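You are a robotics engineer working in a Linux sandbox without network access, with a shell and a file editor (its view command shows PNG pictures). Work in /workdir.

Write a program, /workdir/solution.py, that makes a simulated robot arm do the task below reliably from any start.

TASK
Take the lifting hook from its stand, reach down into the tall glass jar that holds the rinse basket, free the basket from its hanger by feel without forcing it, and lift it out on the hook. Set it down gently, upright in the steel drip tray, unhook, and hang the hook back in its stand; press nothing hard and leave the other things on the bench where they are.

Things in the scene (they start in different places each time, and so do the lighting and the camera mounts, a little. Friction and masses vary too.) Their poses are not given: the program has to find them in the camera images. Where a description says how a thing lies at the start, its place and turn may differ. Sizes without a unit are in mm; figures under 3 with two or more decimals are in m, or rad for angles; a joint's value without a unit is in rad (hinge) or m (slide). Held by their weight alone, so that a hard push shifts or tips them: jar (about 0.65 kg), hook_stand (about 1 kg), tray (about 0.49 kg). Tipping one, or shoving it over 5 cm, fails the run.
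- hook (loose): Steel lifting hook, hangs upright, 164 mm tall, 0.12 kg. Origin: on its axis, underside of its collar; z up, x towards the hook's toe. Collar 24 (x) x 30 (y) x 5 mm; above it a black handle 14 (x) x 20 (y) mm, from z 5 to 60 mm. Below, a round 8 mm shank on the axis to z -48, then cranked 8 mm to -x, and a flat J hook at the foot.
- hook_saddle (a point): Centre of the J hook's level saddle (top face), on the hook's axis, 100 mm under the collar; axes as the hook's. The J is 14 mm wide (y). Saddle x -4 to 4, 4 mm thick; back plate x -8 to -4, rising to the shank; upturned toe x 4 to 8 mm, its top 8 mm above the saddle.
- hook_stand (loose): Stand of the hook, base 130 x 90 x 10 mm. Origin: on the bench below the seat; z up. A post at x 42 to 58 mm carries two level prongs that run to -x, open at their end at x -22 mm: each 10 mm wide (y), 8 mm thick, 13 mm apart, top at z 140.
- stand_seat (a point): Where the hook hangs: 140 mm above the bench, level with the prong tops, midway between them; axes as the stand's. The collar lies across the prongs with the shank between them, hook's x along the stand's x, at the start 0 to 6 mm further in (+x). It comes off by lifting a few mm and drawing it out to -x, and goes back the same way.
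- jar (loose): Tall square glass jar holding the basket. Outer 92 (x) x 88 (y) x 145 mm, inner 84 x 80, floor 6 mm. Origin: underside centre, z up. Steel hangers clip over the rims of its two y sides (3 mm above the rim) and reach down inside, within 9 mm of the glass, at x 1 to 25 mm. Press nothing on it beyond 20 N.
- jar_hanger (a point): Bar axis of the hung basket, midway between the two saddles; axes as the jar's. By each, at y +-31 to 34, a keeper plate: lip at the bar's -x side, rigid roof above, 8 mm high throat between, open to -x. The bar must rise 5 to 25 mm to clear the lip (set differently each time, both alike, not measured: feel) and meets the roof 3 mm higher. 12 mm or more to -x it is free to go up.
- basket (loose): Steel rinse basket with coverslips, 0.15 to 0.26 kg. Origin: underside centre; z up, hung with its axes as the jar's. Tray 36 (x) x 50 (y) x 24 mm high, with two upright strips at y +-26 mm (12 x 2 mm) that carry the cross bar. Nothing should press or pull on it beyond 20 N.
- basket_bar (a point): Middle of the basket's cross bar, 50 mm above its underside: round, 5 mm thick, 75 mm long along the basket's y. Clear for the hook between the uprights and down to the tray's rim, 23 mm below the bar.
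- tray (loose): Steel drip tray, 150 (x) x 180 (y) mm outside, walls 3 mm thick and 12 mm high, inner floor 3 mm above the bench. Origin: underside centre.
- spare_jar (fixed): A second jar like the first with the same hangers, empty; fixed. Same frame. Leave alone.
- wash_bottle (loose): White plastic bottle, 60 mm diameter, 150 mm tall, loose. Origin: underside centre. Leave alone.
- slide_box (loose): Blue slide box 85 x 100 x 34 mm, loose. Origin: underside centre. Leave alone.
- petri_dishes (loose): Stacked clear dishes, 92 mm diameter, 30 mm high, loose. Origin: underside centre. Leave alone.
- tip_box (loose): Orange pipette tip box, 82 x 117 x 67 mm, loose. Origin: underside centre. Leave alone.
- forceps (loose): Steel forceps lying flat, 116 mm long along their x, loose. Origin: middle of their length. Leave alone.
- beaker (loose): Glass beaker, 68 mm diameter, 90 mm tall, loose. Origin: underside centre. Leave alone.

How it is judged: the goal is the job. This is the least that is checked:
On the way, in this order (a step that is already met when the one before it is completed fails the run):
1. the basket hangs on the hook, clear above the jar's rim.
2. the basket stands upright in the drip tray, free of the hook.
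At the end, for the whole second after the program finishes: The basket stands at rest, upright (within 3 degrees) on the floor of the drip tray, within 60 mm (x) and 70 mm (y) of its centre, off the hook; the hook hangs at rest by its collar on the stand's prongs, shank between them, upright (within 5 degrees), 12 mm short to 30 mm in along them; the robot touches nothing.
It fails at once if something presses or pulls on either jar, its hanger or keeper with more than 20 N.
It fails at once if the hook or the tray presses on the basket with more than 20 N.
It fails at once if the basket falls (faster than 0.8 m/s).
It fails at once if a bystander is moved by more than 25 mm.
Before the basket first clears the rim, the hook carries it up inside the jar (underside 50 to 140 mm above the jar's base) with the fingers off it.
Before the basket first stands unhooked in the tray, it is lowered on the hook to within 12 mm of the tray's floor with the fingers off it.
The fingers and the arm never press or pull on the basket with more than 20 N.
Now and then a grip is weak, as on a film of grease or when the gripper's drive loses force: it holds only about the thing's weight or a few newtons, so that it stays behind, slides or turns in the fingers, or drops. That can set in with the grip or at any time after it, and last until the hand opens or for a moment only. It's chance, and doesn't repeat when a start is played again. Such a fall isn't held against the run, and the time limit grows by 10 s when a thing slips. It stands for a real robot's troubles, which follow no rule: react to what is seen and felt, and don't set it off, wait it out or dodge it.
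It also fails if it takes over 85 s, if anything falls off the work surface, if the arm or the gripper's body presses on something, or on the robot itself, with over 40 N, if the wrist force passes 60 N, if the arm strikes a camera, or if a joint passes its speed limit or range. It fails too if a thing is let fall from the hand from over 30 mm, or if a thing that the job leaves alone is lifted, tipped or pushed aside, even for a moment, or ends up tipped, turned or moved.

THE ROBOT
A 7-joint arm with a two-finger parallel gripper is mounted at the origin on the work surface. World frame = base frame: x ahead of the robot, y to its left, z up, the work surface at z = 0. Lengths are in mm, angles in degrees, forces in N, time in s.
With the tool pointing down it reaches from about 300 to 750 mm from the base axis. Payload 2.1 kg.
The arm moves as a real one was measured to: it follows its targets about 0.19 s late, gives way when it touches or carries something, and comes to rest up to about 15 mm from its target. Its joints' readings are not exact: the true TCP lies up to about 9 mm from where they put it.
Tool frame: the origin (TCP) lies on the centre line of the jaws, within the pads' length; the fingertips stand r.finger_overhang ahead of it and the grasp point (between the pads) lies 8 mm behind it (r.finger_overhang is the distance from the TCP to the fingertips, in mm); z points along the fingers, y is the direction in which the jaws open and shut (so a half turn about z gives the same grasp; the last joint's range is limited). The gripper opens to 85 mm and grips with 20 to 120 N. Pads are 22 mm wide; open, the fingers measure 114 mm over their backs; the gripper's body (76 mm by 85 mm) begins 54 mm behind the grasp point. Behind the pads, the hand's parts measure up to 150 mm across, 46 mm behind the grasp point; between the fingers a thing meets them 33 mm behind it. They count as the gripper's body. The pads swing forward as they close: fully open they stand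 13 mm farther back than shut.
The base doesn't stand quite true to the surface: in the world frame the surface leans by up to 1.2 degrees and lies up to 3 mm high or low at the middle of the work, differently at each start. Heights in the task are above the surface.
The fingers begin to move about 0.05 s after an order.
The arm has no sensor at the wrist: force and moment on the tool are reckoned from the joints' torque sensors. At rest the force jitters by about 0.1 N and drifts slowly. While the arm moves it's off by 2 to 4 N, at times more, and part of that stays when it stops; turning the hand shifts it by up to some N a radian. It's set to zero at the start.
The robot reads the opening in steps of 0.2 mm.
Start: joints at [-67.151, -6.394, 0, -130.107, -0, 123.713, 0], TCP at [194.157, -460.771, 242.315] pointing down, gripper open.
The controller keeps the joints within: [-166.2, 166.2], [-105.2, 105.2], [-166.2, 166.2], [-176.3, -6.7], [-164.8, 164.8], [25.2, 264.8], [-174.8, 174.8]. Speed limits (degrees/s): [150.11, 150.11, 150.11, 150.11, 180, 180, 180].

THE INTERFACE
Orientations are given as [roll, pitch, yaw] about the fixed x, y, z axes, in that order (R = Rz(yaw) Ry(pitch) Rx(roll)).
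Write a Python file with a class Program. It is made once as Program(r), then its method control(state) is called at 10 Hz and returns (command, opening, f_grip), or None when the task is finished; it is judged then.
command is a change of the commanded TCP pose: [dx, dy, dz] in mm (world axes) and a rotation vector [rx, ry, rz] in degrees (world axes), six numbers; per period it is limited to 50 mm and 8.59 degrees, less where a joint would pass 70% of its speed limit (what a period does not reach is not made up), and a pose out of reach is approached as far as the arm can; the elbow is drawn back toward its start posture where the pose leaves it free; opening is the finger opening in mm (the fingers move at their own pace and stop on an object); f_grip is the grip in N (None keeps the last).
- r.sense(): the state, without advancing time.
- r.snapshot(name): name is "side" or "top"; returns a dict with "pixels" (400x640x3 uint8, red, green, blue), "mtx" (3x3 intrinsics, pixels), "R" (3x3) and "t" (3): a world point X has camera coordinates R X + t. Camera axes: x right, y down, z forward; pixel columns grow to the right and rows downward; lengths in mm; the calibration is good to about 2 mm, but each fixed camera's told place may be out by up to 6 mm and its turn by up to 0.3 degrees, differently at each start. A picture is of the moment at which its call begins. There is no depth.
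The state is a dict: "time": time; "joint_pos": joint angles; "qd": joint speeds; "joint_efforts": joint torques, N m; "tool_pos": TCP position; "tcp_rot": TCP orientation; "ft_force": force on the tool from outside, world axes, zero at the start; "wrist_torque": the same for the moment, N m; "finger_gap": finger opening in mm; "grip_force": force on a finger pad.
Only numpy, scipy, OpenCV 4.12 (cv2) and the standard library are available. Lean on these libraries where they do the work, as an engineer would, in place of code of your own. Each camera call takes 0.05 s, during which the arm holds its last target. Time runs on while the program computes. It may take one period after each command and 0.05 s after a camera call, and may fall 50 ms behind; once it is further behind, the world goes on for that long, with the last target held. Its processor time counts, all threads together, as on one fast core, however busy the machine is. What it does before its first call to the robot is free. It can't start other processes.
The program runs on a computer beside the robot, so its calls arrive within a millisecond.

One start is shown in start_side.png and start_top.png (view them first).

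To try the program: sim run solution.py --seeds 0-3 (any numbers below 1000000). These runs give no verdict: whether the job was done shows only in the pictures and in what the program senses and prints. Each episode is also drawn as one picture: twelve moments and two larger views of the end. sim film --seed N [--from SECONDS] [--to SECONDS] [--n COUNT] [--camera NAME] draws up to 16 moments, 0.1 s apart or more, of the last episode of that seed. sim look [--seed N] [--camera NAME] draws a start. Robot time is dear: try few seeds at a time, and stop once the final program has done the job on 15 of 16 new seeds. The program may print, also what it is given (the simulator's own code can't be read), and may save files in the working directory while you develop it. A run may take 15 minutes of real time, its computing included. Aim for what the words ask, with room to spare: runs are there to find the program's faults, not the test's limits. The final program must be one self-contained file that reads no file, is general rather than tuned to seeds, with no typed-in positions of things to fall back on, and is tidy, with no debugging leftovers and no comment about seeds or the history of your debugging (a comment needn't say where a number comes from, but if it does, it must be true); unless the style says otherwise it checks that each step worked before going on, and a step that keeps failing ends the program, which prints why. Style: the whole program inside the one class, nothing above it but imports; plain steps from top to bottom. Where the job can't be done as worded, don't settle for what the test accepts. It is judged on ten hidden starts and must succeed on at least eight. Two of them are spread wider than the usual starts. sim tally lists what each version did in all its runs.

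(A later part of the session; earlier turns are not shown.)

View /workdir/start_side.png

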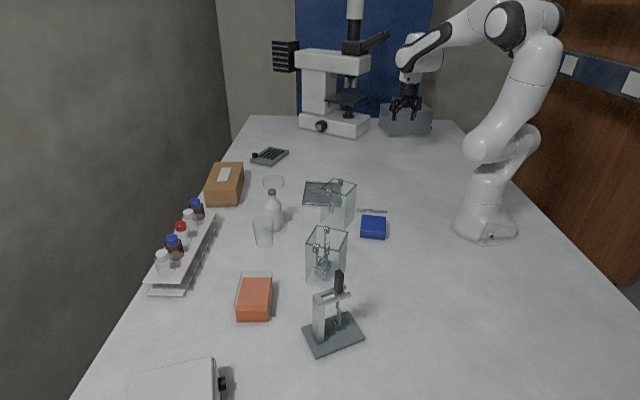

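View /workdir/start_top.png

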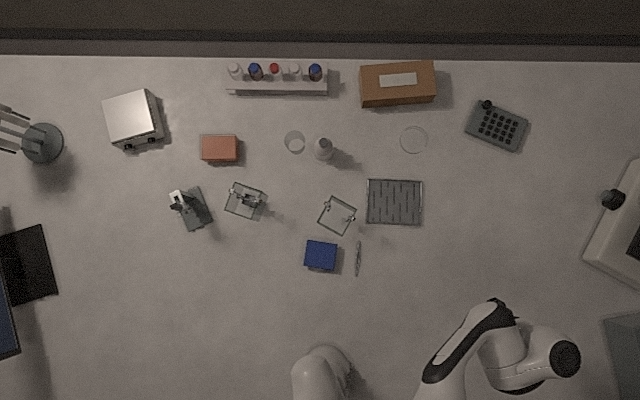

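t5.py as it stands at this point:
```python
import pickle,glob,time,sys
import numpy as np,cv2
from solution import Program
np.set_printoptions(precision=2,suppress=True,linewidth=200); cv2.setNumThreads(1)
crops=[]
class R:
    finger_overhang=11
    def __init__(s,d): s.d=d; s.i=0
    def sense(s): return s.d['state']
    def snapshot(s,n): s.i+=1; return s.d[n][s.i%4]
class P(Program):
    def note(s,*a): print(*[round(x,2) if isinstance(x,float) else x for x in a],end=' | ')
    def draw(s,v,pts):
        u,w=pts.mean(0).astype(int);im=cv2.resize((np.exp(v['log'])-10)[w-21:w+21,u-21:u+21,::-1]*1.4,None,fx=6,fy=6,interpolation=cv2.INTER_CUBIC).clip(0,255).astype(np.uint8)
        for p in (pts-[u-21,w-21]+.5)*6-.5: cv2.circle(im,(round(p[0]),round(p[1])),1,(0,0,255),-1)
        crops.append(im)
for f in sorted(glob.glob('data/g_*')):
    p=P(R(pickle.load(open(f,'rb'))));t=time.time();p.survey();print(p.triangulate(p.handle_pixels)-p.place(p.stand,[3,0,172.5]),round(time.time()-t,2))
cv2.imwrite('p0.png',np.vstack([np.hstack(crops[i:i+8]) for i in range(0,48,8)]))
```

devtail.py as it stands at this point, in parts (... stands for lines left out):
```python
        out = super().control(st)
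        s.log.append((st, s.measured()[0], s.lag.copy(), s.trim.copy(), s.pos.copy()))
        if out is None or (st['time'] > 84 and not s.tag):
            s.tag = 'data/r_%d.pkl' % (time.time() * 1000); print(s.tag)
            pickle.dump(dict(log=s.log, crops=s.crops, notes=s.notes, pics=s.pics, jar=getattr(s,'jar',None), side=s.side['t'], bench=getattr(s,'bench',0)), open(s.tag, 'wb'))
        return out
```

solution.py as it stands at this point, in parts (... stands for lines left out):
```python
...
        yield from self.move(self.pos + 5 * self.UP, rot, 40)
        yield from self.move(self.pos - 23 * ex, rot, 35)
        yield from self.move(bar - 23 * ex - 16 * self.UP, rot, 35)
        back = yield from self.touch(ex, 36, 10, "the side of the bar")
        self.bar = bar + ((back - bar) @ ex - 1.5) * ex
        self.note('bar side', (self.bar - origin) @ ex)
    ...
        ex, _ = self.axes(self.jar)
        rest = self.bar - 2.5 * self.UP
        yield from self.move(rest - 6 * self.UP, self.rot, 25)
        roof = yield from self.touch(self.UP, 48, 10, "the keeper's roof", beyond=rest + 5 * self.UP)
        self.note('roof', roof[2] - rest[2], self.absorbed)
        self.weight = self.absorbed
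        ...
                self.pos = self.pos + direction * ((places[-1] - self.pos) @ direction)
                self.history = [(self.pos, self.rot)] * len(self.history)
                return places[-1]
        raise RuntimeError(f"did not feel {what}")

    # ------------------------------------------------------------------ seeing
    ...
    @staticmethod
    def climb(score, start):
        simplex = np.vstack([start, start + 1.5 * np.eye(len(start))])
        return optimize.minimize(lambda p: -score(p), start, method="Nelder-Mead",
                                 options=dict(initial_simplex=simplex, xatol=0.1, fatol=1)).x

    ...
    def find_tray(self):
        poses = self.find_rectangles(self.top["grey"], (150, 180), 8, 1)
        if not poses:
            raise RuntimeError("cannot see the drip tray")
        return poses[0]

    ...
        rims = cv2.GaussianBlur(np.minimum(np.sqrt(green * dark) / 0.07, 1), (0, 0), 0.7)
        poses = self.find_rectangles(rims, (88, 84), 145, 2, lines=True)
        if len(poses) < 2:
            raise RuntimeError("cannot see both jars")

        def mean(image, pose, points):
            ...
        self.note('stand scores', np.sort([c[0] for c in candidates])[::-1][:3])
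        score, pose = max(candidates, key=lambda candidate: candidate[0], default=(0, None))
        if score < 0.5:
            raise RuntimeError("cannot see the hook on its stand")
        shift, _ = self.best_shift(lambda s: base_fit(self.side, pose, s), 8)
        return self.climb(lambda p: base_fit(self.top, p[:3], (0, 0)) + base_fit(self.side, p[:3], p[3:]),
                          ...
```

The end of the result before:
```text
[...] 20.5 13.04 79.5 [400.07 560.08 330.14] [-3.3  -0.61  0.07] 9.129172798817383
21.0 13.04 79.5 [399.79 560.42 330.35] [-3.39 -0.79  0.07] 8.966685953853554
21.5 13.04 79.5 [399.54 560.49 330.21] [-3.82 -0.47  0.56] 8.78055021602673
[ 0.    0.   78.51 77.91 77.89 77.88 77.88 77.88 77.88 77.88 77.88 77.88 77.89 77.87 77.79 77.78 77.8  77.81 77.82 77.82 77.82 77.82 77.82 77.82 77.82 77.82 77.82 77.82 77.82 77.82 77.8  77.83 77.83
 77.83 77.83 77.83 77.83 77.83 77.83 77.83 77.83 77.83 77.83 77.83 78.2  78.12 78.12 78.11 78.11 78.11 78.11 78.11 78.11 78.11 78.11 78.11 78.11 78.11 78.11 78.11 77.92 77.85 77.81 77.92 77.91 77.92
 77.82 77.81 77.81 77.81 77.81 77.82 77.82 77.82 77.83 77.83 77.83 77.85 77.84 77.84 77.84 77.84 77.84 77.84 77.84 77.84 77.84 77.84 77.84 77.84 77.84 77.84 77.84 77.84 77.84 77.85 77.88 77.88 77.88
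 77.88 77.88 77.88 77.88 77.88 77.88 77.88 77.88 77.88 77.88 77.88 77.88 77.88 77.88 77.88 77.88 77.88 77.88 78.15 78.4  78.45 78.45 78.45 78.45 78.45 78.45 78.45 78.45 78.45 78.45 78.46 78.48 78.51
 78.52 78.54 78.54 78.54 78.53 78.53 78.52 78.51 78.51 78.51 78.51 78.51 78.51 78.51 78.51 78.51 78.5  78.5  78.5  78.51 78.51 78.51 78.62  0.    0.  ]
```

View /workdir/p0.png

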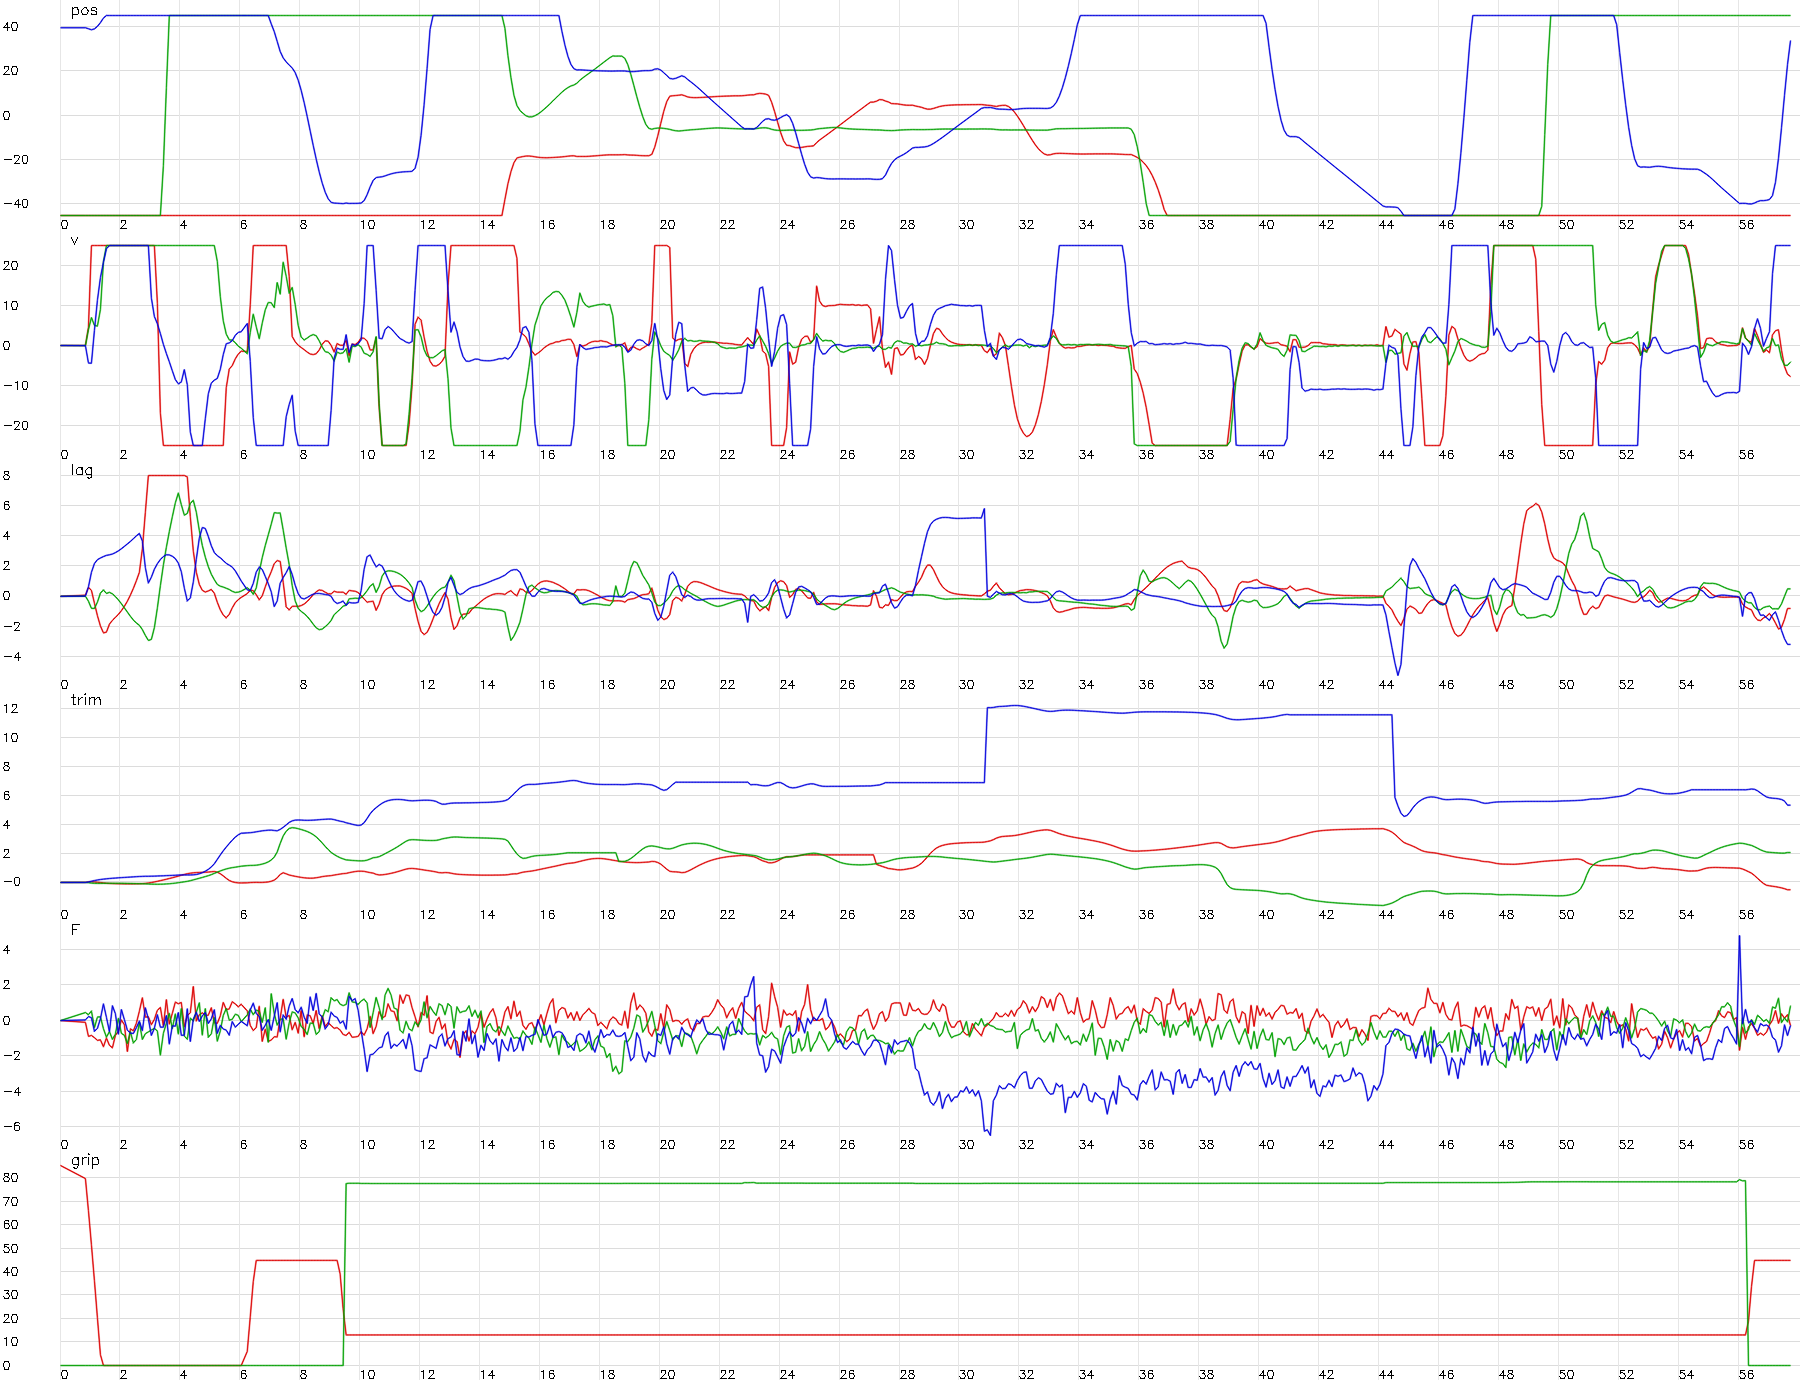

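```bash
cd /workdir; cat > solution.py <<'E'
import cv2
import numpy as np
from scipy import ndimage, optimize
from scipy.spatial.transform import Rotation


class Program:
    """Lifts the rinse basket out of its jar on the hook and stands it in the drip tray.

    The cameras find the things; the last millimetres are found by feel. The arm is soft (about
    0.55 N/mm), so a touch shows as the hook lagging behind its path well before the force reading
    leaves its noise. Positions are those of the hook's saddle, in mm, as the joints report them.
    Poses of things on the bench are (x, y, yaw in degrees). Steps that take time are generators
    that yield one command per period.
    """

    class Trouble(Exception):
        """A step did not work, but may work when tried again."""

    class Failure(Exception):
        """The job cannot go on."""

    UP = np.array([0., 0., 1.])
    PERIOD = 0.1

    # Model of the arm: links (a, d, alpha), then its controller and joints in SI units.
    LINKS = ((0, 333, 0), (0, 0, -90), (0, 316, 90), (82.5, 0, 90), (-82.5, 384, -90), (0, 0, 90), (88, 107, 90))
    JOINT_STIFFNESS = np.array([40., 30, 50, 25, 35, 25, 10])
    FLANGE_STIFFNESS = np.array([400., 400, 400, 15, 15, 15])
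    JOINT_FRICTION = np.array([0.92, 0.57, 0.8, 0.73, 0.76, 0.71, 0.3])
    LOAD_FRICTION = np.array([0, 0.015, 0, 0, 0, 0, 0])
    EXTRA_DAMPING = np.array([1.5, 4.7, 1.5, 4.2, 0.3, 0.3, 1.])
    MOVING_MASS = 5.
    DELAY_WEIGHTS = (0.05, 0.1, 0.3, 0.5, 0.05)  # the free arm is at this blend of its last targets, oldest first

    GRIP, TIGHT_GRIP = 80., 120.
    OPEN = 45.
    SADDLE = np.array([0, 0, 125.5])  # in the tool frame, with the fingertips 9.5 mm above the collar
    HEIGHT_BIAS = 3.                  # the two views put the handle this much too low against the fingertips
    MAX_SLIDE = 32.                   # extra clearance for a hook that may have slid down in the fingers
    BAR_X, BAR_Z = 8., 70.            # about where the bar hangs in the jar's frame; it is then felt for
    TRAVEL_HEIGHT = 185.

    def __init__(self, r):
        self.r = r
        self.state = r.sense()
        self.posture = np.radians(self.state["joint_pos"])
        self.opening, self.grip = 0., self.GRIP
        self.holding = self.slipped = self.may_regrip = self.under_bar = False
        self.pos, self.rot = self.measured()
        self.sent = (self.state["tool_pos"], self.rot)
        self.history = [(self.pos, self.rot)] * len(self.DELAY_WEIGHTS)
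        self.friction_side = np.zeros(7)
        self.trim, self.motion, self.lag = np.zeros(6), np.zeros(6), np.zeros(3)
        self.steps = self.job()

    def control(self, state):
        self.state = state
        try:
            command = next(self.steps, None)
        except (self.Trouble, self.Failure) as reason:
            self.say(f"stopped: {reason}")
            return None
        return None if command is None else (command, self.opening, self.grip)

    def say(self, text):
        print(f"{self.state['time']:5.1f} s  {text}")

    # ---------------------------------------------------------------- the job

    def job(self):
        self.survey()
        yield from self.calibrate()
        for _ in range(4):
            try:
                yield from self.grip_hook()
                yield from self.draw_hook_out()
                yield from self.feel_for_bar()
                yield from self.raise_bar_to_roof()
                break
            except self.Trouble as trouble:
                self.say(f"starting again from the stand: {trouble}")
                yield from self.back_to_stand()
        else:
            raise self.Failure("could not get the basket onto the hook")
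        yield from self.lift_basket_out()
        yield from self.set_basket_down()
        yield from self.hang_hook()
        yield from self.move(self.pos + 85 * self.UP, 110)
        yield from self.settle()
        self.check_result()

    def survey(self):
        """Find the tray, the jar with the basket, the stand and the hook's handle."""
        self.top, self.side = self.look("top", 4), self.look("side", 2)
        self.tray = self.find_tray()
        self.jar, spare = self.find_jars()
        self.stand = self.find_stand([self.tray, self.jar, spare])
        self.handle_pixels, _ = self.find_handle(self.stand, self.top, self.side)
        self.jar_pixel = self.project(self.top, self.place(self.jar, [0, 0, 145]))
        self.tray_pixel = self.project(self.top, self.place(self.tray, [0, 0, 10]))
        self.spots = self.clear_spots()
        # The jaws shut along the hook's x; of the two ways to do so, take one the last joint can follow.
        last_joint = [(np.degrees(np.arctan2(y, x)) - yaw + 270) % 360 - 180 for x, y, yaw in (self.stand, self.jar)]
        self.jaw_turn = -90 if np.abs(last_joint).max() < 160 else 90

    def calibrate(self):
        """Show the shut fingertips to both cameras near the stand, to bring pictures and joints into agreement."""
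        while self.spots:
            spot = self.spots.pop(0)
            sight = spot - self.top["eye"]
            tilt = np.clip(39 - np.degrees(np.arctan2(sight[1], -sight[2])), 10, 29)
            rot = Rotation.from_euler("x", -tilt, degrees=True) * self.hand(0)
            yield from self.swing(spot + rot.apply(self.SADDLE), 280, rot, radius=640, rise=40)
            yield from self.settle(within=3)
            offsets = [self.fingertip_offset(view) for view in (self.top, self.side)]
            if all(offset is not None for offset in offsets):
                break
        else:
            raise self.Failure("cannot see the fingertips")
        for view, offset in zip((self.top, self.side), offsets):
            view["t"][:2] += offset
        self.seat = self.triangulate(self.handle_pixels) + (self.HEIGHT_BIAS - 132.5) * self.UP
        self.bench = self.seat[2] - 40
        self.jar[:2] = self.on_level(self.top, self.jar_pixel, self.bench + 145)[:2]
        self.tray[:2] = self.on_level(self.top, self.tray_pixel, self.bench + 10)[:2]

    def grip_hook(self):
        """Close on the handle, then lean on it: a sound grip does not slide."""
        rot = self.hand(self.stand[2])
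        self.opening, self.grip = self.OPEN, self.GRIP
        if np.linalg.norm((self.pos - self.seat)[:2]) > 10 or self.pos[2] > self.seat[2] + 65:
            yield from self.move(self.seat + 65 * self.UP, 110, rot)
        yield from self.move(self.seat, 50, rot, guard="the way down to the handle")
        yield from self.settle()
        self.opening = 0.
        yield from self.wait(0.5)
        if abs(self.state["finger_gap"] - 13.5) > 2:
            raise self.Trouble("the fingers missed the handle")
        self.holding, self.may_regrip, self.slipped = True, True, False
        self.seat = self.measured()[0]
        for stride in (4, 4, 3, 0, 0, 0):
            yield from self.step(self.pos - stride * self.UP, rot, soft=self.UP)
        sunk = self.seat[2] - self.measured()[0][2]
        self.relax()
        if sunk > 2.5:
            raise self.Trouble("the fingers slide on the handle")
        self.say("hook gripped")

    def draw_hook_out(self):
        yield from self.move(self.seat + 14 * self.UP, 30)
        yield from self.move(self.pos - 48 * self.axes(self.stand)[0], 45, guard="the way out of the prongs")
        yield from self.rise()

    def feel_for_bar(self):
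        """Go down beside the basket and touch the glass, the top of the bar and its side. Ends under the bar."""
        ex, ey = self.axes(self.jar)
        origin = np.array([*self.jar[:2], self.bench])
        level = (self.BAR_Z + 25) * self.UP
        yield from self.swing(origin - 18 * ex + 10 * ey + 180 * self.UP, 200, self.hand(self.jar[2]))
        yield from self.settle(within=4)
        yield from self.move(origin - 18 * ex + 16 * ey + level, 60, guard="the way into the jar")
        wall = yield from self.touch(ey, 32, 11, "the jar's side wall")
        origin += ((wall - origin) @ ey - 33) * ey
        yield from self.move(origin - 18 * ex + 12 * ey + level, 45)

        for _ in range(2):
            bar = origin + self.BAR_X * ex
            yield from self.move(bar + level, 45, guard="the way over the bar")
            top = yield from self.feel(-self.UP, 33, 13, self.stalled)
            if top is not None:
                break
            yield from self.move(bar + level, 45)
            yield from self.move(origin - 14 * ex + level, 45)
            wall = yield from self.touch(-ex, 40, 11, "the jar's back wall")
            origin += ((wall - origin) @ ex + 34) * ex
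        else:
            raise self.Trouble("did not feel the top of the bar")
        bar[2] = top[2] - 6.5
        if abs(bar[2] - self.bench - self.BAR_Z) > 14:
            raise self.Trouble("the bar is not where it should be under the hook")

        yield from self.move(top + 4 * self.UP, 40)
        yield from self.move(bar - 21 * ex + 10.5 * self.UP, 40)
        yield from self.move(bar - 21 * ex - 16 * self.UP, 40, guard="the way down beside the bar")
        back = yield from self.touch(ex, 38, 11, "the side of the bar")
        if (back - bar) @ ex < -10:
            raise self.Trouble("the hook's toe did not pass under the bar")
        self.rest = bar + ((back - bar) @ ex - 1.5) * ex - 2.5 * self.UP  # the saddle just meets the hung bar
        self.say("bar found")

    def raise_bar_to_roof(self):
        self.under_bar = True
        yield from self.move(self.rest - 7 * self.UP, 25)
        self.roof = yield from self.touch(self.UP, 46, 11, "the keeper's roof", beyond=self.rest + 5 * self.UP)
        self.weight = self.steady_lag  # in mm of sag
        self.say(f"roof felt after {self.roof[2] - self.rest[2]:.1f} mm")

    def lift_basket_out(self):
        """Draw the bar through the keeper's throat just under the roof, then lift the basket clear of the rim."""
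        ex = self.axes(self.jar)[0]
        self.may_regrip = False
        for _ in range(3):
            throat = np.array([*self.rest[:2], self.roof[2] - 0.7])
            try:
                yield from self.move(throat, 20)
                yield from self.move(throat - 23 * ex, 17, guard="the keeper's throat", give=4.5)
                break
            except self.Trouble as trouble:
                self.say(f"feeling for the roof again: {trouble}")
                yield from self.move(throat - 4 * self.UP, 20)
                self.roof = yield from self.touch(self.UP, 36, 11, "the keeper's roof")
        else:
            raise self.Failure("the bar does not pass the keeper")
        yield from self.move([*self.pos[:2], self.rest[2] + 152], 55, guard="the way up out of the jar", give=7)
        if self.slipped:
            yield from self.move(self.pos + self.MAX_SLIDE * self.UP, 55)
        self.say("basket out of the jar")

    def set_basket_down(self):
        """Lower the basket until the tray takes its weight, unhook, and feel that the weight stays there."""
        landing = np.array([*self.tray[:2], self.rest[2] + 2.5 - self.BAR_Z + 3 + 47.5])
        yield from self.swing([*landing[:2], self.pos[2]], 140, rise=10)
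        for _ in range(2):
            height = 22 + self.slipped * self.MAX_SLIDE
            yield from self.move(landing + height * self.UP, 90)
            yield from self.settle(within=2)
            landed = yield from self.feel(-self.UP, height + 24, 13, self.load_changed)
            if landed is None:
                raise self.Failure("did not feel the basket land in the tray")
            self.trim[2] -= self.weight / 1000
            yield from self.unhook(landed)
            if (yield from self.feel(self.UP, 30, 20, self.load_changed)) is None:
                self.say("basket set down")
                return
            self.say("the basket is still on the hook")
            self.trim[2] += self.weight / 1000
        raise self.Failure("could not unhook the basket")

    def unhook(self, contact):
        """From where the saddle just meets the bar, sink into the gap below it and draw back."""
        yield from self.move(contact - 13.5 * self.UP, 20)
        yield from self.move(self.pos - 24 * self.axes(self.jar)[0], 30, guard="the way out from under the bar")

    def hang_hook(self):
        """Slide the shank in between the prongs, feel the collar land on them, and let go."""
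        inward, across = self.axes(self.stand)
        if np.linalg.norm((self.pos - self.seat)[:2]) > 30:
            mouth = self.seat - 48 * inward
            if np.linalg.norm((self.pos - mouth)[:2]) > 20:
                yield from self.rise()
                yield from self.swing([*mouth[:2], self.pos[2]], 250, self.hand(self.stand[2]))
            for attempt, aside in enumerate((0, 0, 4.5, -4.5)):
                shift = aside * across + (18 + (self.slipped or attempt > 0) * self.MAX_SLIDE) * self.UP
                yield from self.move(mouth + shift, 100)
                yield from self.settle()
                try:
                    yield from self.move(self.seat + shift, 32, guard="the way in between the prongs")
                    break
                except self.Trouble as trouble:
                    self.say(f"trying again: {trouble}")
                    yield from self.move(mouth + shift, 50)
            else:
                raise self.Failure("could not get the shank between the prongs")
        else:
            yield from self.move([*self.seat[:2], self.pos[2]], 40)
        height = self.pos[2] - self.seat[2]
        if height > 2:
            yield from self.touch(-self.UP, height + 16, 14 + height / 8, "the collar land on the prongs")
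        self.holding, self.opening = False, self.OPEN
        yield from self.wait(0.5)
        if self.state["finger_gap"] < self.OPEN - 5:
            raise self.Failure("the fingers do not open")

    def back_to_stand(self):
        """Get clear of the basket and hang the hook up, so that it can be gripped afresh."""
        self.may_regrip = False
        self.relax()
        if not self.holding:
            self.opening = self.OPEN
            yield from self.wait(0.4)
            yield from self.move(self.pos + 80 * self.UP, 80)
            self.opening = 0.
            yield from self.calibrate()
            return
        self.slipped = True
        ex = self.axes(self.jar)[0]
        if self.under_bar:
            yield from self.move(self.rest - 13 * self.UP, 35)
            contact = yield from self.feel(self.UP, 50, 16, self.load_changed)
            yield from self.unhook(self.rest if contact is None else contact)
            self.under_bar = False
        elif np.linalg.norm(self.pos[:2] - self.jar[:2]) < 50 and self.pos[2] < self.bench + self.BAR_Z + 5:
            yield from self.move(self.pos - ((self.pos[:2] - self.jar[:2]) @ ex[:2] + 16) * ex, 35)
        yield from self.hang_hook()

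    def check_result(self):
        """Look whether the basket is in the tray and the hook on its stand."""
        top, side = self.look("top", 1), self.look("side", 1)
        middle = self.project(top, self.place(self.tray, self.box(range(-20, 21, 3), range(-20, 21, 3), [20])))
        change = self.sample(top["grey"] - self.top["grey"], middle)
        if change.std() < 0.1:
            raise self.Failure("cannot see the basket in the tray")
        handle = self.place([*self.seat[:2], self.stand[2]], self.box((-7, 7), (-10, 10), (105, 160)))
        outline = self.silhouette(self.side, handle + self.seat[2] * self.UP)
        if self.best_shift(lambda s: self.contrast(side["value"], outline, s, True), 4)[1] < 0.2:
            raise self.Failure("cannot see the hook on its stand")
        self.say("done: basket in the tray, hook on its stand")

    # ---------------------------------------------------------------- moving and feeling

    def measured(self):
        rot = Rotation.from_euler("xyz", self.state["tcp_rot"], degrees=True)
        return self.state["tool_pos"] + rot.apply(self.SADDLE), rot

    def hand(self, yaw):
        """Orientation of the hand that holds the hook upright with its toe towards yaw."""
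        return Rotation.from_euler("xyz", [180, 0, yaw + self.jaw_turn], degrees=True)

    @staticmethod
    def twist(to, start):
        return np.r_[(to[0] - start[0]) / 1000, (to[1] * start[1].inv()).as_rotvec()]

    def jacobians(self, point):
        """Jacobians of the given point and of the flange."""
        frame, axes, origins = np.eye(4), [], []
        for (a, d, alpha), q in zip(self.LINKS, np.radians(self.state["joint_pos"])):
            c, s, ca, sa = np.cos(q), np.sin(q), np.cos(np.radians(alpha)), np.sin(np.radians(alpha))
            frame = frame @ [[c, -s, 0, a], [s * ca, c * ca, -sa, -sa * d], [s * sa, c * sa, ca, ca * d], [0, 0, 0, 1]]
            axes.append(frame[:3, 2])
            origins.append(frame[:3, 3])
        return [np.vstack([np.cross(axes, p - np.array(origins)).T / 1000, np.transpose(axes)])
                for p in (point, frame[:3, 3])]

    def tracking_error(self):
        now = self.measured()
        return sum(weight * self.twist(past, now) for weight, past in zip(self.DELAY_WEIGHTS, self.history))

    def step(self, pos, rot, soft=None):
        """One period towards (pos, rot), leading the arm by what its friction, damping and mass will take.

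        What error remains is integrated away, except along the direction soft: there the arm stays a spring.
        """
        jac, flange = self.jacobians(self.measured()[0])
        inverse = np.linalg.pinv(jac)
        motion = self.twist((pos, rot), (self.pos, self.rot))
        error = self.tracking_error()
        if soft is not None:
            error[:3] -= soft * (error[:3] @ soft)
        self.trim += 0.12 * error / (1 + (np.linalg.norm(motion[:3]) / 0.006) ** 2)

        # Each joint's friction is met on the side towards which that joint has to move.
        pull = (self.posture - np.radians(self.state["joint_pos"])) * [0, 1, 1, 1, 1, 1, 0]
        elbow_drift = 0.075 * (np.eye(7) - inverse @ jac) @ pull
        lever = np.linalg.norm(jac[:3], axis=0) * 1000 + 100
        behind = inverse @ error * lever
        nudge = np.clip(0.3 * (behind - np.clip(behind, -0.15, 0.15)), -0.15, 0.15)
        wanted = (inverse @ motion + elbow_drift) * lever + nudge
        self.friction_side = np.clip(self.friction_side + wanted / 0.15, -1, 1)
        friction = self.JOINT_FRICTION + self.LOAD_FRICTION * np.abs(self.state["joint_efforts"])
        torque = (friction * self.friction_side + self.EXTRA_DAMPING * (inverse @ motion) / self.PERIOD
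                  + self.MOVING_MASS * flange[:3].T @ (motion - self.motion)[:3] / self.PERIOD ** 2)

        stiffness = np.diag(self.JOINT_STIFFNESS) + flange.T @ (self.FLANGE_STIFFNESS[:, None] * flange)
        lead = jac @ np.linalg.solve(stiffness, torque) + self.trim
        aim = Rotation.from_rotvec(lead[3:]) * rot
        command = self.twist((pos + lead[:3] * 1000 - aim.apply(self.SADDLE), aim), self.sent)
        command /= max(1, np.linalg.norm(command[:3]) / 0.049, np.linalg.norm(command[3:]) / 0.14)
        self.sent = (self.sent[0] + command[:3] * 1000, Rotation.from_rotvec(command[3:]) * self.sent[1])
        self.pos, self.rot, self.motion = pos, rot, motion
        self.history = self.history[1:] + [(pos, rot)]
        yield np.r_[command[:3] * 1000, np.degrees(command[3:])]

        self.lag = self.tracking_error()[:3] * 1000
        self.watch()

    def watch(self):
        """Notice a hard contact, a lost hook or a weak grip."""
        if np.linalg.norm(self.state["ft_force"]) > 16:
            raise self.Failure("the hand presses hard on something")
        if self.holding and self.state["finger_gap"] < 8:
            raise self.Failure("the hook fell out of the fingers")
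        if self.holding and self.grip == self.GRIP and self.state["grip_force"] < 0.8 * self.GRIP:
            self.grip, self.slipped = self.TIGHT_GRIP, True
            self.say(f"the grip went weak ({self.state['grip_force']:.0f} N)")
            if self.may_regrip:
                raise self.Trouble("the hook may have moved in the fingers")

    def relax(self):
        """Stop pressing: take the place where the arm is as the place where it should be."""
        self.pos, self.motion = self.measured()[0], np.zeros(6)
        self.history = [(self.pos, self.rot)] * len(self.history)

    def wait(self, seconds):
        for _ in range(round(seconds / self.PERIOD)):
            yield from self.step(self.pos, self.rot)

    def settle(self, within=1.2):
        yield from self.wait(0.3)
        for _ in range(15):
            if np.linalg.norm(self.measured()[0] - self.pos) < within:
                return
            yield from self.step(self.pos, self.rot)

    def follow(self, path, speed, rot, guard=None, give=6):
        """Run along path(0..1) at a mean speed. With a guard, stop when held back by more than give mm."""
        start_rot = self.rot
        turn = np.zeros(3) if rot is None else (rot * start_rot.inv()).as_rotvec()
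        length = np.linalg.norm(np.diff([path(a) for a in np.linspace(0, 1, 12)], axis=0), axis=1).sum()
        count = int(np.ceil(max(length / speed, np.linalg.norm(turn) / 0.55, 0.4) / self.PERIOD))
        for a in np.arange(1, count + 1) / count:
            a = a * a * (3 - 2 * a)
            yield from self.step(path(a), Rotation.from_rotvec(a * turn) * start_rot)
            if guard and self.lag @ (path(1) - path(0)) > give * length:
                self.relax()
                raise self.Trouble(f"{guard} is blocked")

    def move(self, goal, speed, rot=None, guard=None, give=6):
        start = self.pos
        yield from self.follow(lambda a: start + a * (np.array(goal) - start), speed, rot, guard, give)

    def rise(self):
        height = self.bench + self.TRAVEL_HEIGHT + self.slipped * self.MAX_SLIDE
        yield from self.move([*self.pos[:2], height], 130)

    def swing(self, goal, speed, rot=None, radius=580, rise=0):
        """Travel on a wide arc around the base: on a straight line the elbow would swing out."""
        start, end = (np.array([np.hypot(p[0], p[1]), np.arctan2(p[1], p[0]), p[2]]) for p in (self.pos, goal))
        bulge = np.array([max(0, radius - (start[0] + end[0]) / 2) * min(1, abs(end[1] - start[1]) / 1.5), 0, rise])

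        def path(a):
            reach, azimuth, height = start + a * (end - start) + 4 * a * (1 - a) * bulge
            return np.array([reach * np.cos(azimuth), reach * np.sin(azimuth), height])

        yield from self.follow(path, speed, rot)

    @staticmethod
    def stalled(lags, stride):
        return len(lags) >= 5 and lags[-1] - lags[-3] > 1.4 * stride

    @staticmethod
    def load_changed(lags, _stride):
        return len(lags) >= 6 and lags[-1] - np.median(lags[2:5]) > 1.5

    def feel(self, direction, reach, speed, felt, beyond=None):
        """Creep along direction until felt(lags, stride), not before the point beyond. Returns the place, or None."""
        stride, lags = speed * self.PERIOD, []
        for _ in range(int(reach / stride)):
            yield from self.step(self.pos + stride * direction, self.rot, soft=direction)
            lags.append(self.lag @ direction)
            place = self.measured()[0]
            if felt(lags, stride) and (beyond is None or (place - beyond) @ direction > 0):
                self.steady_lag = lags[-3]
                self.relax()
                return place
        return None

    def touch(self, direction, reach, speed, what, beyond=None):
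        """Creep on to a rigid contact and stay there without pressing."""
        place = yield from self.feel(direction, reach, speed, self.stalled, beyond)
        if place is None:
            raise self.Trouble(f"did not feel {what}")
        self.trim[:3] += direction * self.steady_lag / 1000
        return place

    # ---------------------------------------------------------------- seeing: tools

    def look(self, name, count):
        """The mean of some pictures, as log brightness so that contrasts do not depend on the lighting."""
        shots = [self.r.snapshot(name) for _ in range(count)]
        view = {key: np.array(shots[0][key], float) for key in ("mtx", "R", "t")}
        log = np.log(np.mean([shot["pixels"] for shot in shots], axis=0, dtype=np.float32) + 10)
        view.update(name=name, eye=-view["R"].T @ view["t"], log=log, grey=log.mean(axis=2), value=log.max(axis=2))
        return view

    @staticmethod
    def project(view, points):
        rays = (np.asarray(points) @ view["R"].T + view["t"]) @ view["mtx"].T
        return rays[..., :2] / rays[..., 2:]

    @staticmethod
    def sample(image, pixels):
        return ndimage.map_coordinates(image, [pixels[..., 1], pixels[..., 0]], order=1, mode="nearest")

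    @staticmethod
    def on_level(view, pixel, height):
        ray = view["R"].T @ np.linalg.solve(view["mtx"], [*pixel, 1])
        eye = -view["R"].T @ view["t"]
        return eye + ray * (height - eye[2]) / ray[2]

    def triangulate(self, pixels):
        """Both cameras see x; the nearer side camera is trusted more for it."""
        def residual(point):
            return np.r_[(self.project(self.top, point) - pixels[0]) * [1, 0.4],
                         self.project(self.side, point) - pixels[1]]

        return optimize.least_squares(residual, self.on_level(self.top, pixels[0], 170)).x

    @staticmethod
    def axes(pose):
        c, s = np.cos(np.radians(pose[2])), np.sin(np.radians(pose[2]))
        return np.array([c, s, 0]), np.array([-s, c, 0])

    def place(self, pose, points):
        return np.asarray(points, float) @ np.array([*self.axes(pose), self.UP]) + [pose[0], pose[1], 0]

    @staticmethod
    def box(xs, ys, zs):
        return np.array([(x, y, z) for x in xs for y in ys for z in zs], float)

    @staticmethod
    def rectangle(xs, ys, z):
        corners = np.array([(xs[0], ys[0], z), (xs[1], ys[0], z), (xs[1], ys[1], z), (xs[0], ys[1], z)], float)
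        return np.stack([corners, np.roll(corners, -1, axis=0)], axis=1)

    @staticmethod
    def along(lines, count=None):
        """Points on image lines, with the normal at each."""
        points, normals = [], []
        for a, b in lines:
            length = np.linalg.norm(b - a)
            n = count or max(1, round(length))
            points.append(a + (np.arange(n)[:, None] + 0.5) / n * (b - a))
            normals.append(np.tile([(b - a)[1] / length, -(b - a)[0] / length], (n, 1)))
        return np.vstack(points), np.vstack(normals)

    def silhouette(self, view, corners):
        hull = cv2.convexHull(np.float32(self.project(view, corners)))[:, 0]
        return self.along(zip(hull, np.roll(hull, -1, axis=0)))

    def contrast(self, image, edges, shift, dark):
        """Mean brightness step across the shifted edges; with dark, only a darker inside counts."""
        points, normals = edges
        points = points + np.asarray(shift)[..., None, :]
        step = np.tanh((self.sample(image, points + 0.8 * normals) - self.sample(image, points - 0.8 * normals)) / 0.7)
        return (step if dark else np.abs(step)).mean(axis=-1)

    @staticmethod
    def best_shift(score, reach):
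        best = np.zeros(2)
        for span, pitch in ((reach, 0.75), (0.8, 0.1)):
            ticks = np.arange(-span, span + pitch / 2, pitch)
            shifts = best + np.dstack(np.meshgrid(ticks, ticks)).reshape(-1, 2)
            scores = score(shifts)
            best = shifts[scores.argmax()]
        return best, scores.max()

    @staticmethod
    def climb(score, start):
        simplex = np.vstack([start, start + 1.5 * np.eye(len(start))])
        return optimize.minimize(lambda p: -score(p), start, method="Nelder-Mead",
                                 options=dict(initial_simplex=simplex, xatol=0.1, fatol=1)).x

    def find_rectangles(self, image, size, height, count, lines=False):
        """Poses of the best level rectangles within reach in the top view, drawn by edges or by bright lines."""
        cell, n, found = 4., 330, []
        for yaw in range(-90, 90, 5):
            ex, ey = self.axes((0, 0, yaw))
            plane = np.c_[ey * cell, ex * cell, np.array([450, 0, height]) - (ex + ey) * cell * n / 2]
            warp = self.top["mtx"] @ (self.top["R"] @ plane + np.c_[np.zeros((3, 2)), self.top["t"]])
            flat = cv2.warpPerspective(image, warp, (n, n), flags=cv2.INTER_LINEAR | cv2.WARP_INVERSE_MAP,
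                                       borderMode=cv2.BORDER_REPLICATE)
            sides = []
            for axis in (0, 1):
                edge = flat if lines else np.minimum(np.abs(cv2.Sobel(flat, -1, axis, 1 - axis)) / 0.7, 1)
                span = int(size[1 - axis] / cell) // 2 * 2 + 1
                edge = cv2.blur(edge, (1, span) if axis else (span, 1))
                sides += [np.roll(edge, sign * round(size[axis] / 2 / cell), axis) for sign in (-1, 1)]
            score = (sum(sides) + 2 * np.minimum.reduce(sides)) / 6
            rows, cols = np.nonzero((score == cv2.dilate(score, np.ones((7, 7)))) & (score > 0.2))
            centres = np.c_[cols, rows, np.ones(len(rows))] @ plane.T
            found += [(s, x, y, yaw) for s, (x, y, _) in zip(score[rows, cols], centres)
                      if x > 210 and np.hypot(x, y) < 830]
        poses = []
        for _, *pose in sorted(found, reverse=True):
            if len(poses) < count and all(np.hypot(*(other - pose)[:2]) > 0.6 * max(size) for other in poses):
                poses.append(np.array(pose, float))
        return poses

    # ---------------------------------------------------------------- seeing: the things

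    def find_tray(self):
        poses = self.find_rectangles(self.top["grey"], (150, 180), 8, 1)
        if not poses:
            raise self.Failure("cannot see the drip tray")
        return poses[0]

    def find_jars(self):
        """The jar with the basket and the spare one. Rims are thin, dark and green, except under the hangers."""
        log, kernel = self.top["log"], np.ones((5, 5))
        green = cv2.GaussianBlur(log[..., 1] - (log[..., 0] + log[..., 2]) / 2, (0, 0), 0.6)
        green = cv2.morphologyEx(green, cv2.MORPH_TOPHAT, kernel)
        dark = cv2.morphologyEx(self.top["grey"], cv2.MORPH_BLACKHAT, kernel)
        rims = cv2.GaussianBlur(np.minimum(np.sqrt(green * dark) / 0.07, 1), (0, 0), 0.7)
        poses = self.find_rectangles(rims, (88, 84), 145, 2, lines=True)
        if len(poses) < 2:
            raise self.Failure("cannot see both jars")

        def mean(image, pose, points):
            return self.sample(image, self.project(self.top, self.place(pose, points))).mean()

        sides = self.rectangle((-44, 44), (-42, 42), 145)
        rim = np.linspace(sides[:, 0], sides[:, 1], 24)
        clips = self.box((12, 15, 18, 21), (-42, 42), [145])
        knobs = self.box((13, 15, 17), (-49, 49), [145])
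        basket = self.box(range(-4, 26, 3), range(-16, 17, 4), [self.BAR_Z])
        jars = []
        for pose in poses:
            pose = self.climb(lambda p: mean(rims, p, rim), pose)
            pose = max((pose + [0, 0, yaw] for yaw in (0, 90, 180, -90)),
                       key=lambda p: mean(dark, p, knobs) + mean(dark, p, basket) - 20 * mean(green, p, clips))
            jars.append(self.climb(lambda p: mean(rims, p, rim), pose))
        return sorted(jars, key=lambda pose: -mean(dark, pose, basket))

    def find_stand(self, others):
        """Of the rectangles the size of the stand's base, the one with a hook's handle above it."""
        base = self.rectangle((-55, 75), (-45, 45), 10)
        post = np.array([[(x, y, 20), (x, y, 130)] for x in (42, 58) for y in (-16.5, 16.5)])

        def fit(view, pose, lines, shift):
            edges = self.along(self.project(view, self.place(pose, lines)), 24)
            return self.contrast(view["grey"], edges, shift, False)

        candidates = []
        for centre in self.find_rectangles(self.top["grey"], (130, 90), 10, 8):
            if any(np.hypot(*(centre - other)[:2]) < 70 for other in others):
                continue
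            for yaw in (centre[2], centre[2] + 180):
                pose = np.r_[centre[:2] - 10 * self.axes((0, 0, yaw))[0][:2], yaw]
                pixels, score = self.find_handle(pose, self.top, self.side)
                shift = pixels[1] - self.project(self.side, self.place(pose, [3, 0, 172.5]))
                score += 2 * self.best_shift(lambda s: fit(self.side, pose, post, shift + s), 1.5)[1]
                candidates.append((score, pose))
        score, pose = max(candidates, key=lambda candidate: candidate[0], default=(0, None))
        if score < 0.8:
            raise self.Failure("cannot see the hook on its stand")
        shift, _ = self.best_shift(lambda s: fit(self.side, pose, base, s), 8)
        return self.climb(lambda p: fit(self.top, p[:3], base, (0, 0)) + fit(self.side, p[:3], base, p[3:]),
                          np.r_[pose, shift])[:3]

    def find_handle(self, stand, top, side):
        """The middle of the black handle in both views, and how well handle and prongs fit there."""
        handle = self.place(stand, self.box((-4, 10), (-10, 10), (145, 200)))
        prongs = self.place(stand, [[(x0, y, 140), (x1, y, 140)] for y, x0, x1 in (
            (-16.5, -22, 58), (16.5, -22, 58), (-6.5, 16, 42), (6.5, 16, 42))])
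        pixels, total = [], 0
        for view, reach, weight in ((top, 4.5, 1), (side, 10, 0.4)):
            outline, edges = self.silhouette(view, handle), self.along(self.project(view, prongs))
            shift, score = self.best_shift(lambda s: self.contrast(view["value"], outline, s, True)
                                           + weight * self.contrast(view["grey"], edges, s, False), reach)
            pixels.append(self.project(view, handle.mean(axis=0)) + shift)
            total += score
        return pixels, total

    def clear_spots(self):
        """A few places above the stand that both cameras see against bare bench, best first."""
        spots = self.box(self.stand[0] + np.arange(-100, 61, 10), self.stand[1] + np.arange(-60, 121, 10), (245, 260))
        cost = np.linalg.norm(spots[:, :2] - self.stand[:2], axis=1) / 400
        cost += np.maximum(self.top["eye"][1] + 260 - spots[:, 1], 0) / 50  # the top camera must see past the wrist
        cost += np.maximum(np.hypot(spots[:, 0], spots[:, 1] + 100) - 720, 0) / 50
        for view in (self.top, self.side):
            smooth = cv2.GaussianBlur(view["grey"], (0, 0), 1)
            clutter = cv2.morphologyEx(smooth, cv2.MORPH_GRADIENT, np.ones((25, 25)))
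            cost += self.sample(clutter, self.project(view, spots))
        best = []
        for spot in spots[cost.argsort()]:
            if len(best) < 3 and all(np.linalg.norm(spot - other) > 35 for other in best):
                best.append(spot)
        return best

    def fingertip_offset(self, view):
        """How far across the view, in mm, the fingertips are seen from where the joints put them; None if unseen."""
        state = self.r.sense()
        picture = self.look(view["name"], 1)["value"]
        rot = Rotation.from_euler("xyz", state["tcp_rot"], degrees=True)

        def world(points):
            return state["tool_pos"] + rot.apply(points)

        tips = np.vstack([self.box((-7, 7), (-14.5, 14.5), (-10, 5)),
                          self.box((-11, 11), (-7, 7), [self.r.finger_overhang])])
        points, normals = self.silhouette(view, world(tips))
        centre, ahead = self.project(view, world([[0, 0, 0], [0, 0, 10]]))
        free = normals @ (ahead - centre) > -0.45 * np.linalg.norm(ahead - centre)
        # A knuckle has a like outline, but only the tips have nothing of the black hand ahead and beside them.
        around = np.vstack([self.box([0], range(-45, 46, 5), [27]), self.box([0], (-45, -35, -25, 25, 35, 45), (5, 15))])
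        around = self.project(view, world(around))
        covered = np.clip(2 * (view["value"] - picture) - 1.2, 0, 1)
        shift, score = self.best_shift(lambda s: self.contrast(picture, (points[free], normals[free]), s, True)
                                       - 2 * self.sample(covered, around + s[:, None]).mean(axis=1), 10)
        if score < 0.3:
            return None
        return shift * (view["R"] @ state["tool_pos"] + view["t"])[2] / view["mtx"][0, 0]
E
cat > devtail.py <<'E'


import pickle, time
_Base = Program
class Program(_Base):
    def __init__(s, r):
        np.set_printoptions(precision=1, suppress=True, linewidth=200)
        s.log = []; s.pics = []; s.tag = None; s.maxg = {}; s.scores = []
        super().__init__(r)
    def look(s, name, count):
        v = super().look(name, count); s.pics.append((s.r.sense(), {k: (x.astype(np.float16) if k == 'log' else x.copy()) for k, x in v.items() if k in ('log', 'mtx', 'R', 't')}, name)); return v
    def best_shift(s, score, reach):
        o = _Base.best_shift(score, reach); s.scores.append(o[1]); return o
    def fingertip_offset(s, v):
        o = super().fingertip_offset(v); print('  tip', o, '%.2f' % s.scores[-1]); return o
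    def follow(s, path, speed, rot, guard=None, give=6):
        d = path(1) - path(0)
        for c in super().follow(path, speed, rot, guard, give):
            yield c
            if guard: s.maxg[guard[8:20]] = round(max(s.maxg.get(guard[8:20], 0), float(s.tracking_error()[:3] @ d * 1000 / np.linalg.norm(d))), 1)
    def feel(s, direction, reach, speed, felt, beyond=None):
        p0 = s.pos.copy(); L = []
        def f(lags, stride): L[:] = lags; return felt(lags, stride)
        p = yield from super().feel(direction, reach, speed, f, beyond)
        L = np.array(L); w = (L[4:] - L[2:-2])[:-3] if p is not None else L[4:] - L[2:-2]
        print('  feel', direction, None if p is None else round((p - p0) @ direction, 1), 'of', round(reach), 'worst free %.2f' % (w.max() / speed * 10 if len(w) else 0), L[:6], L[-3:])
        return p
    def control(s, st):
        out = super().control(st)
        s.log.append((st, s.measured()[0], s.lag.copy(), s.trim.copy(), s.pos.copy()))
        if out is None or (st['time'] > 84 and not s.tag):
            s.tag = 'data/r_%d.pkl' % (time.time() * 1000); print(s.tag, s.maxg, 'last score %.2f' % s.scores[-1])
            pickle.dump(dict(log=s.log, crops=[], pics=s.pics, jar=getattr(s,'jar',None), tray=s.tray, seat=getattr(s,'seat',None), stand=s.stand, side=s.side['t'], top=s.top['t'], bench=getattr(s,'bench',0)), open(s.tag, 'wb'))
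        return out
E
sed -i '/^ims=\[\]/,$d' pr.py
cat > t5.py <<'E'
import pickle,glob,time,sys,builtins
import numpy as np,cv2
import solution
from solution import Program
np.set_printoptions(precision=2,suppress=True,linewidth=200); cv2.setNumThreads(1)
def mx(a,**k):  pass
def spy(*a,**k):
    if 'default' in k: print(np.sort([c[0] for c in a[0]])[::-1][:3],end=' ')
    return builtins.max(*a,**k)
solution.max=spy
class R:
    finger_overhang=11
    def __init__(s,d): s.d=d; s.i=0
    def sense(s): return s.d['state']
    def snapshot(s,n): s.i+=1; return s.d[n][s.i%4]
for f in sorted(glob.glob('data/g_*')):
    p=Program(R(pickle.load(open(f,'rb'))));t=time.time();p.survey();print(p.stand,p.jar,p.jaw_turn,round(time.time()-t,2))
E
OMP_NUM_THREADS=1 python3 t5.py; cat solution.py devtail.py > dev.py; sim run dev.py --seeds 5-6
```

```text
[2.01 1.46 0.6 ] [478.94 385.01  13.94] [ 658.59 -106.55   20.67] -90 1.02
[2.03 1.63 0.83] [403.12 251.99  18.43] [491.47  95.6  -22.25] -90 1.25
[2.38 1.47 0.98] [474.85 459.48  20.88] [551.37  46.28 -18.69] -90 0.93
[2.15 1.4  0.79] [411.42 413.31  32.88] [613.3  -53.73   3.52] -90 0.94
[1.88 1.46 0.71] [380.64 246.08  12.99] [567.27 208.7  -20.  ] -90 0.9
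[2.17 1.73 0.79] [411.03 349.87  33.06] [593.51 -70.83 -10.54] -90 0.99
[1.94 1.21 0.91] [560.58 319.89  40.32] [567.52 130.83  -5.77] -90 0.91
[1.91 1.66 1.1 ] [497.23 298.84  30.41] [683.46 -60.93 -12.36] -90 1.31
[1.46 1.25 0.62] [420.48 279.71  30.27] [487.   107.68  13.27] -90 0.87
[1.92 1.63 0.52] [453.86 198.08  17.66] [531.23  -5.09  12.21] -90 0.83
[1.51 1.18 0.62] [448.41 302.31  11.69] [637.43 100.54 -16.13] -90 0.77
[1.74 1.47 0.64] [560.41 214.88  38.18] [471.32  20.94 -21.47] -90 0.91
[2.32 1.66 0.76] [496.73 343.43  15.32] [ 669.   -118.67  -15.58] -90 0.85
[2.08 1.6  0.74] [494.43 310.63  38.62] [441.52 -90.69 -10.98] -90 0.95
[2.11 1.78 0.71] [491.16 224.25  44.98] [ 548.16 -103.12   17.31] -90 0.94
[1.55 1.33 0.91] [379.09 359.36  27.  ] [524.01  99.6  -21.01] -90 0.92
[2.17 1.59 0.89] [550.68 430.32  21.17] [ 504.56 -213.7    -7.  ] -90 1.0
[2.04 1.45 0.97] [496.96 313.87   6.02] [501.37  54.57  -5.97] -90 0.97
[1.97 1.5  0.67] [568.7  253.59  32.48] [ 478.9  -187.59  -20.18] -90 0.94
[2.11 1.64 0.82] [483.82 385.76  30.65] [ 634.65 -119.24  -19.44] -90 1.06
[1.82 1.53 0.91] [466.39 253.27  18.91] [ 503.98 -131.02    0.22] -90 0.91
[1.9  1.55 0.53] [489.67 348.88  44.01] [514.72 111.33 -18.92] -90 0.9
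[1.68 1.4  0.64] [482.55 301.57  19.78] [576.17 -79.09   6.58] -90 0.94
[2.05 1.43 0.65] [557.41 335.91  31.45] [560.32  79.5  -18.24] -90 0.57
seed 5: ran (54.93 s, 0.53 s of it while the program computed)
  peaks (forces smoothed over 0.04 s; joint_speed as a share of its limit): {'wrist_N': 6.5, 'joint_speed': 0.33}
  printed:
      tip [-7.6  5.9] 0.88
      tip [ 8.4 -2.5] 0.51
      9.8 s  hook gripped
      feel [0.2 1.  0. ] 12.6 of 32 worst free -0.09 [ 0.8  0.7  0.3  0.1  0.  -0.1] [-0.6 -0.   1. ]
      feel [-0. -0. -1.] 24.2 of 33 worst free 1.03 [-1.4 -2.  -1.7 -0.9 -0.4 -0.2] [-0.2  1.1  2.4]
      feel [ 1.  -0.2  0. ] 23.7 of 38 worst free 0.03 [-0.2  0.4 -0.3 -0.6 -0.6 -0.5] [-0.7  0.2  1. ]
     25.9 s  bar found
      feel [0. 0. 1.] 36.1 of 46 worst free 1.96 [-0.2 -0.6 -0.6 -0.4 -0.1  0.1] [5.1 6.1 7.2]
     30.4 s  roof felt after 29.1 mm
     34.5 s  basket out of the jar
      feel [-0. -0. -1.] 26.2 of 46 worst free 0.03 [0.5 0.8 0.7 0.6 0.6 0.6] [0.7 1.6 2.9]
      feel [0. 0. 1.] None of 30 worst free 0.32 [-1.2 -0.9 -0.7 -0.3 -0.  -0. ] [-0.2 -0.2 -0.2]
     43.6 s  basket set down
      feel [-0. -0. -1.] 18.1 of 34 worst free 0.27 [-0.7 -0.5 -0.4 -0.1  0.   0.1] [0.5 2.1 3.7]
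     53.5 s  done: basket in the tray, hook on its stand
    data/r_1799221775783.pkl {'down to the ': 1.4, 'out of the p': 0.1, 'into the jar': 2.0, 'over the bar': 1.9, 'down beside ': 1.2, "er's throat": 0.3, 'up out of th': 0.4, 'out from und': 1.5, 'in between t': 0.5} last score 0.64
seed 6: ran (53.98 s, 0.48 s of it while the program computed)
  peaks (forces smoothed over 0.04 s; joint_speed as a share of its limit): {'wrist_N': 6.28, 'joint_speed': 0.34}
  printed:
      tip [-6.2  9.7] 0.78
      tip [ 9.2 -0.8] 0.52
     10.5 s  hook gripped
      feel [0.1 1.  0. ] 15.7 of 32 worst free 0.01 [ 0.5  0.5  0.1 -0.1 -0.2 -0.2] [-0.4  0.2  1.2]
      feel [-0. -0. -1.] 17.6 of 33 worst free 0.80 [-0.9 -1.3 -1.2 -0.6 -0.1  0. ] [-0.1  1.2  2.4]
      feel [ 1.  -0.1  0. ] 23.5 of 38 worst free 1.00 [-0.1  0.5 -0.  -0.3 -0.3 -0.3] [1.2 2.3 3.3]
     25.4 s  bar found
      feel [0. 0. 1.] 18.5 of 46 worst free 2.05 [-0.5 -0.8 -0.9 -1.  -0.9 -0.9] [4.2 5.  6.1]
     28.2 s  roof felt after 11.5 mm
     32.6 s  basket out of the jar
      feel [-0. -0. -1.] 23.3 of 46 worst free 0.02 [0.5 0.8 0.7 0.6 0.5 0.5] [0.7 1.8 3.2]
      feel [0. 0. 1.] None of 30 worst free 0.42 [-1.6 -1.5 -1.2 -0.7 -0.3 -0.3] [-0.5 -0.5 -0.5]
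     42.8 s  basket set down
      feel [-0. -0. -1.] 18.1 of 34 worst free 0.30 [-0.7 -0.5 -0.4 -0.1  0.1  0.1] [0.5 2.1 3.7]
     52.6 s  done: basket in the tray, hook on its stand
    data/r_1799221773933.pkl {'down to the ': 0, 'out of the p': 0.1, 'into the jar': 0, 'over the bar': 0.5, 'down beside ': 1.3, "er's throat": 0, 'up out of th': 0.4, 'out from und': 1.7, 'in between t': 0.9} last score 0.65
seed 5 drawn, picture: /workdir/pics/film_49_5.png
seed 6 drawn, picture: /workdir/pics/film_49_6.png
2 run
```

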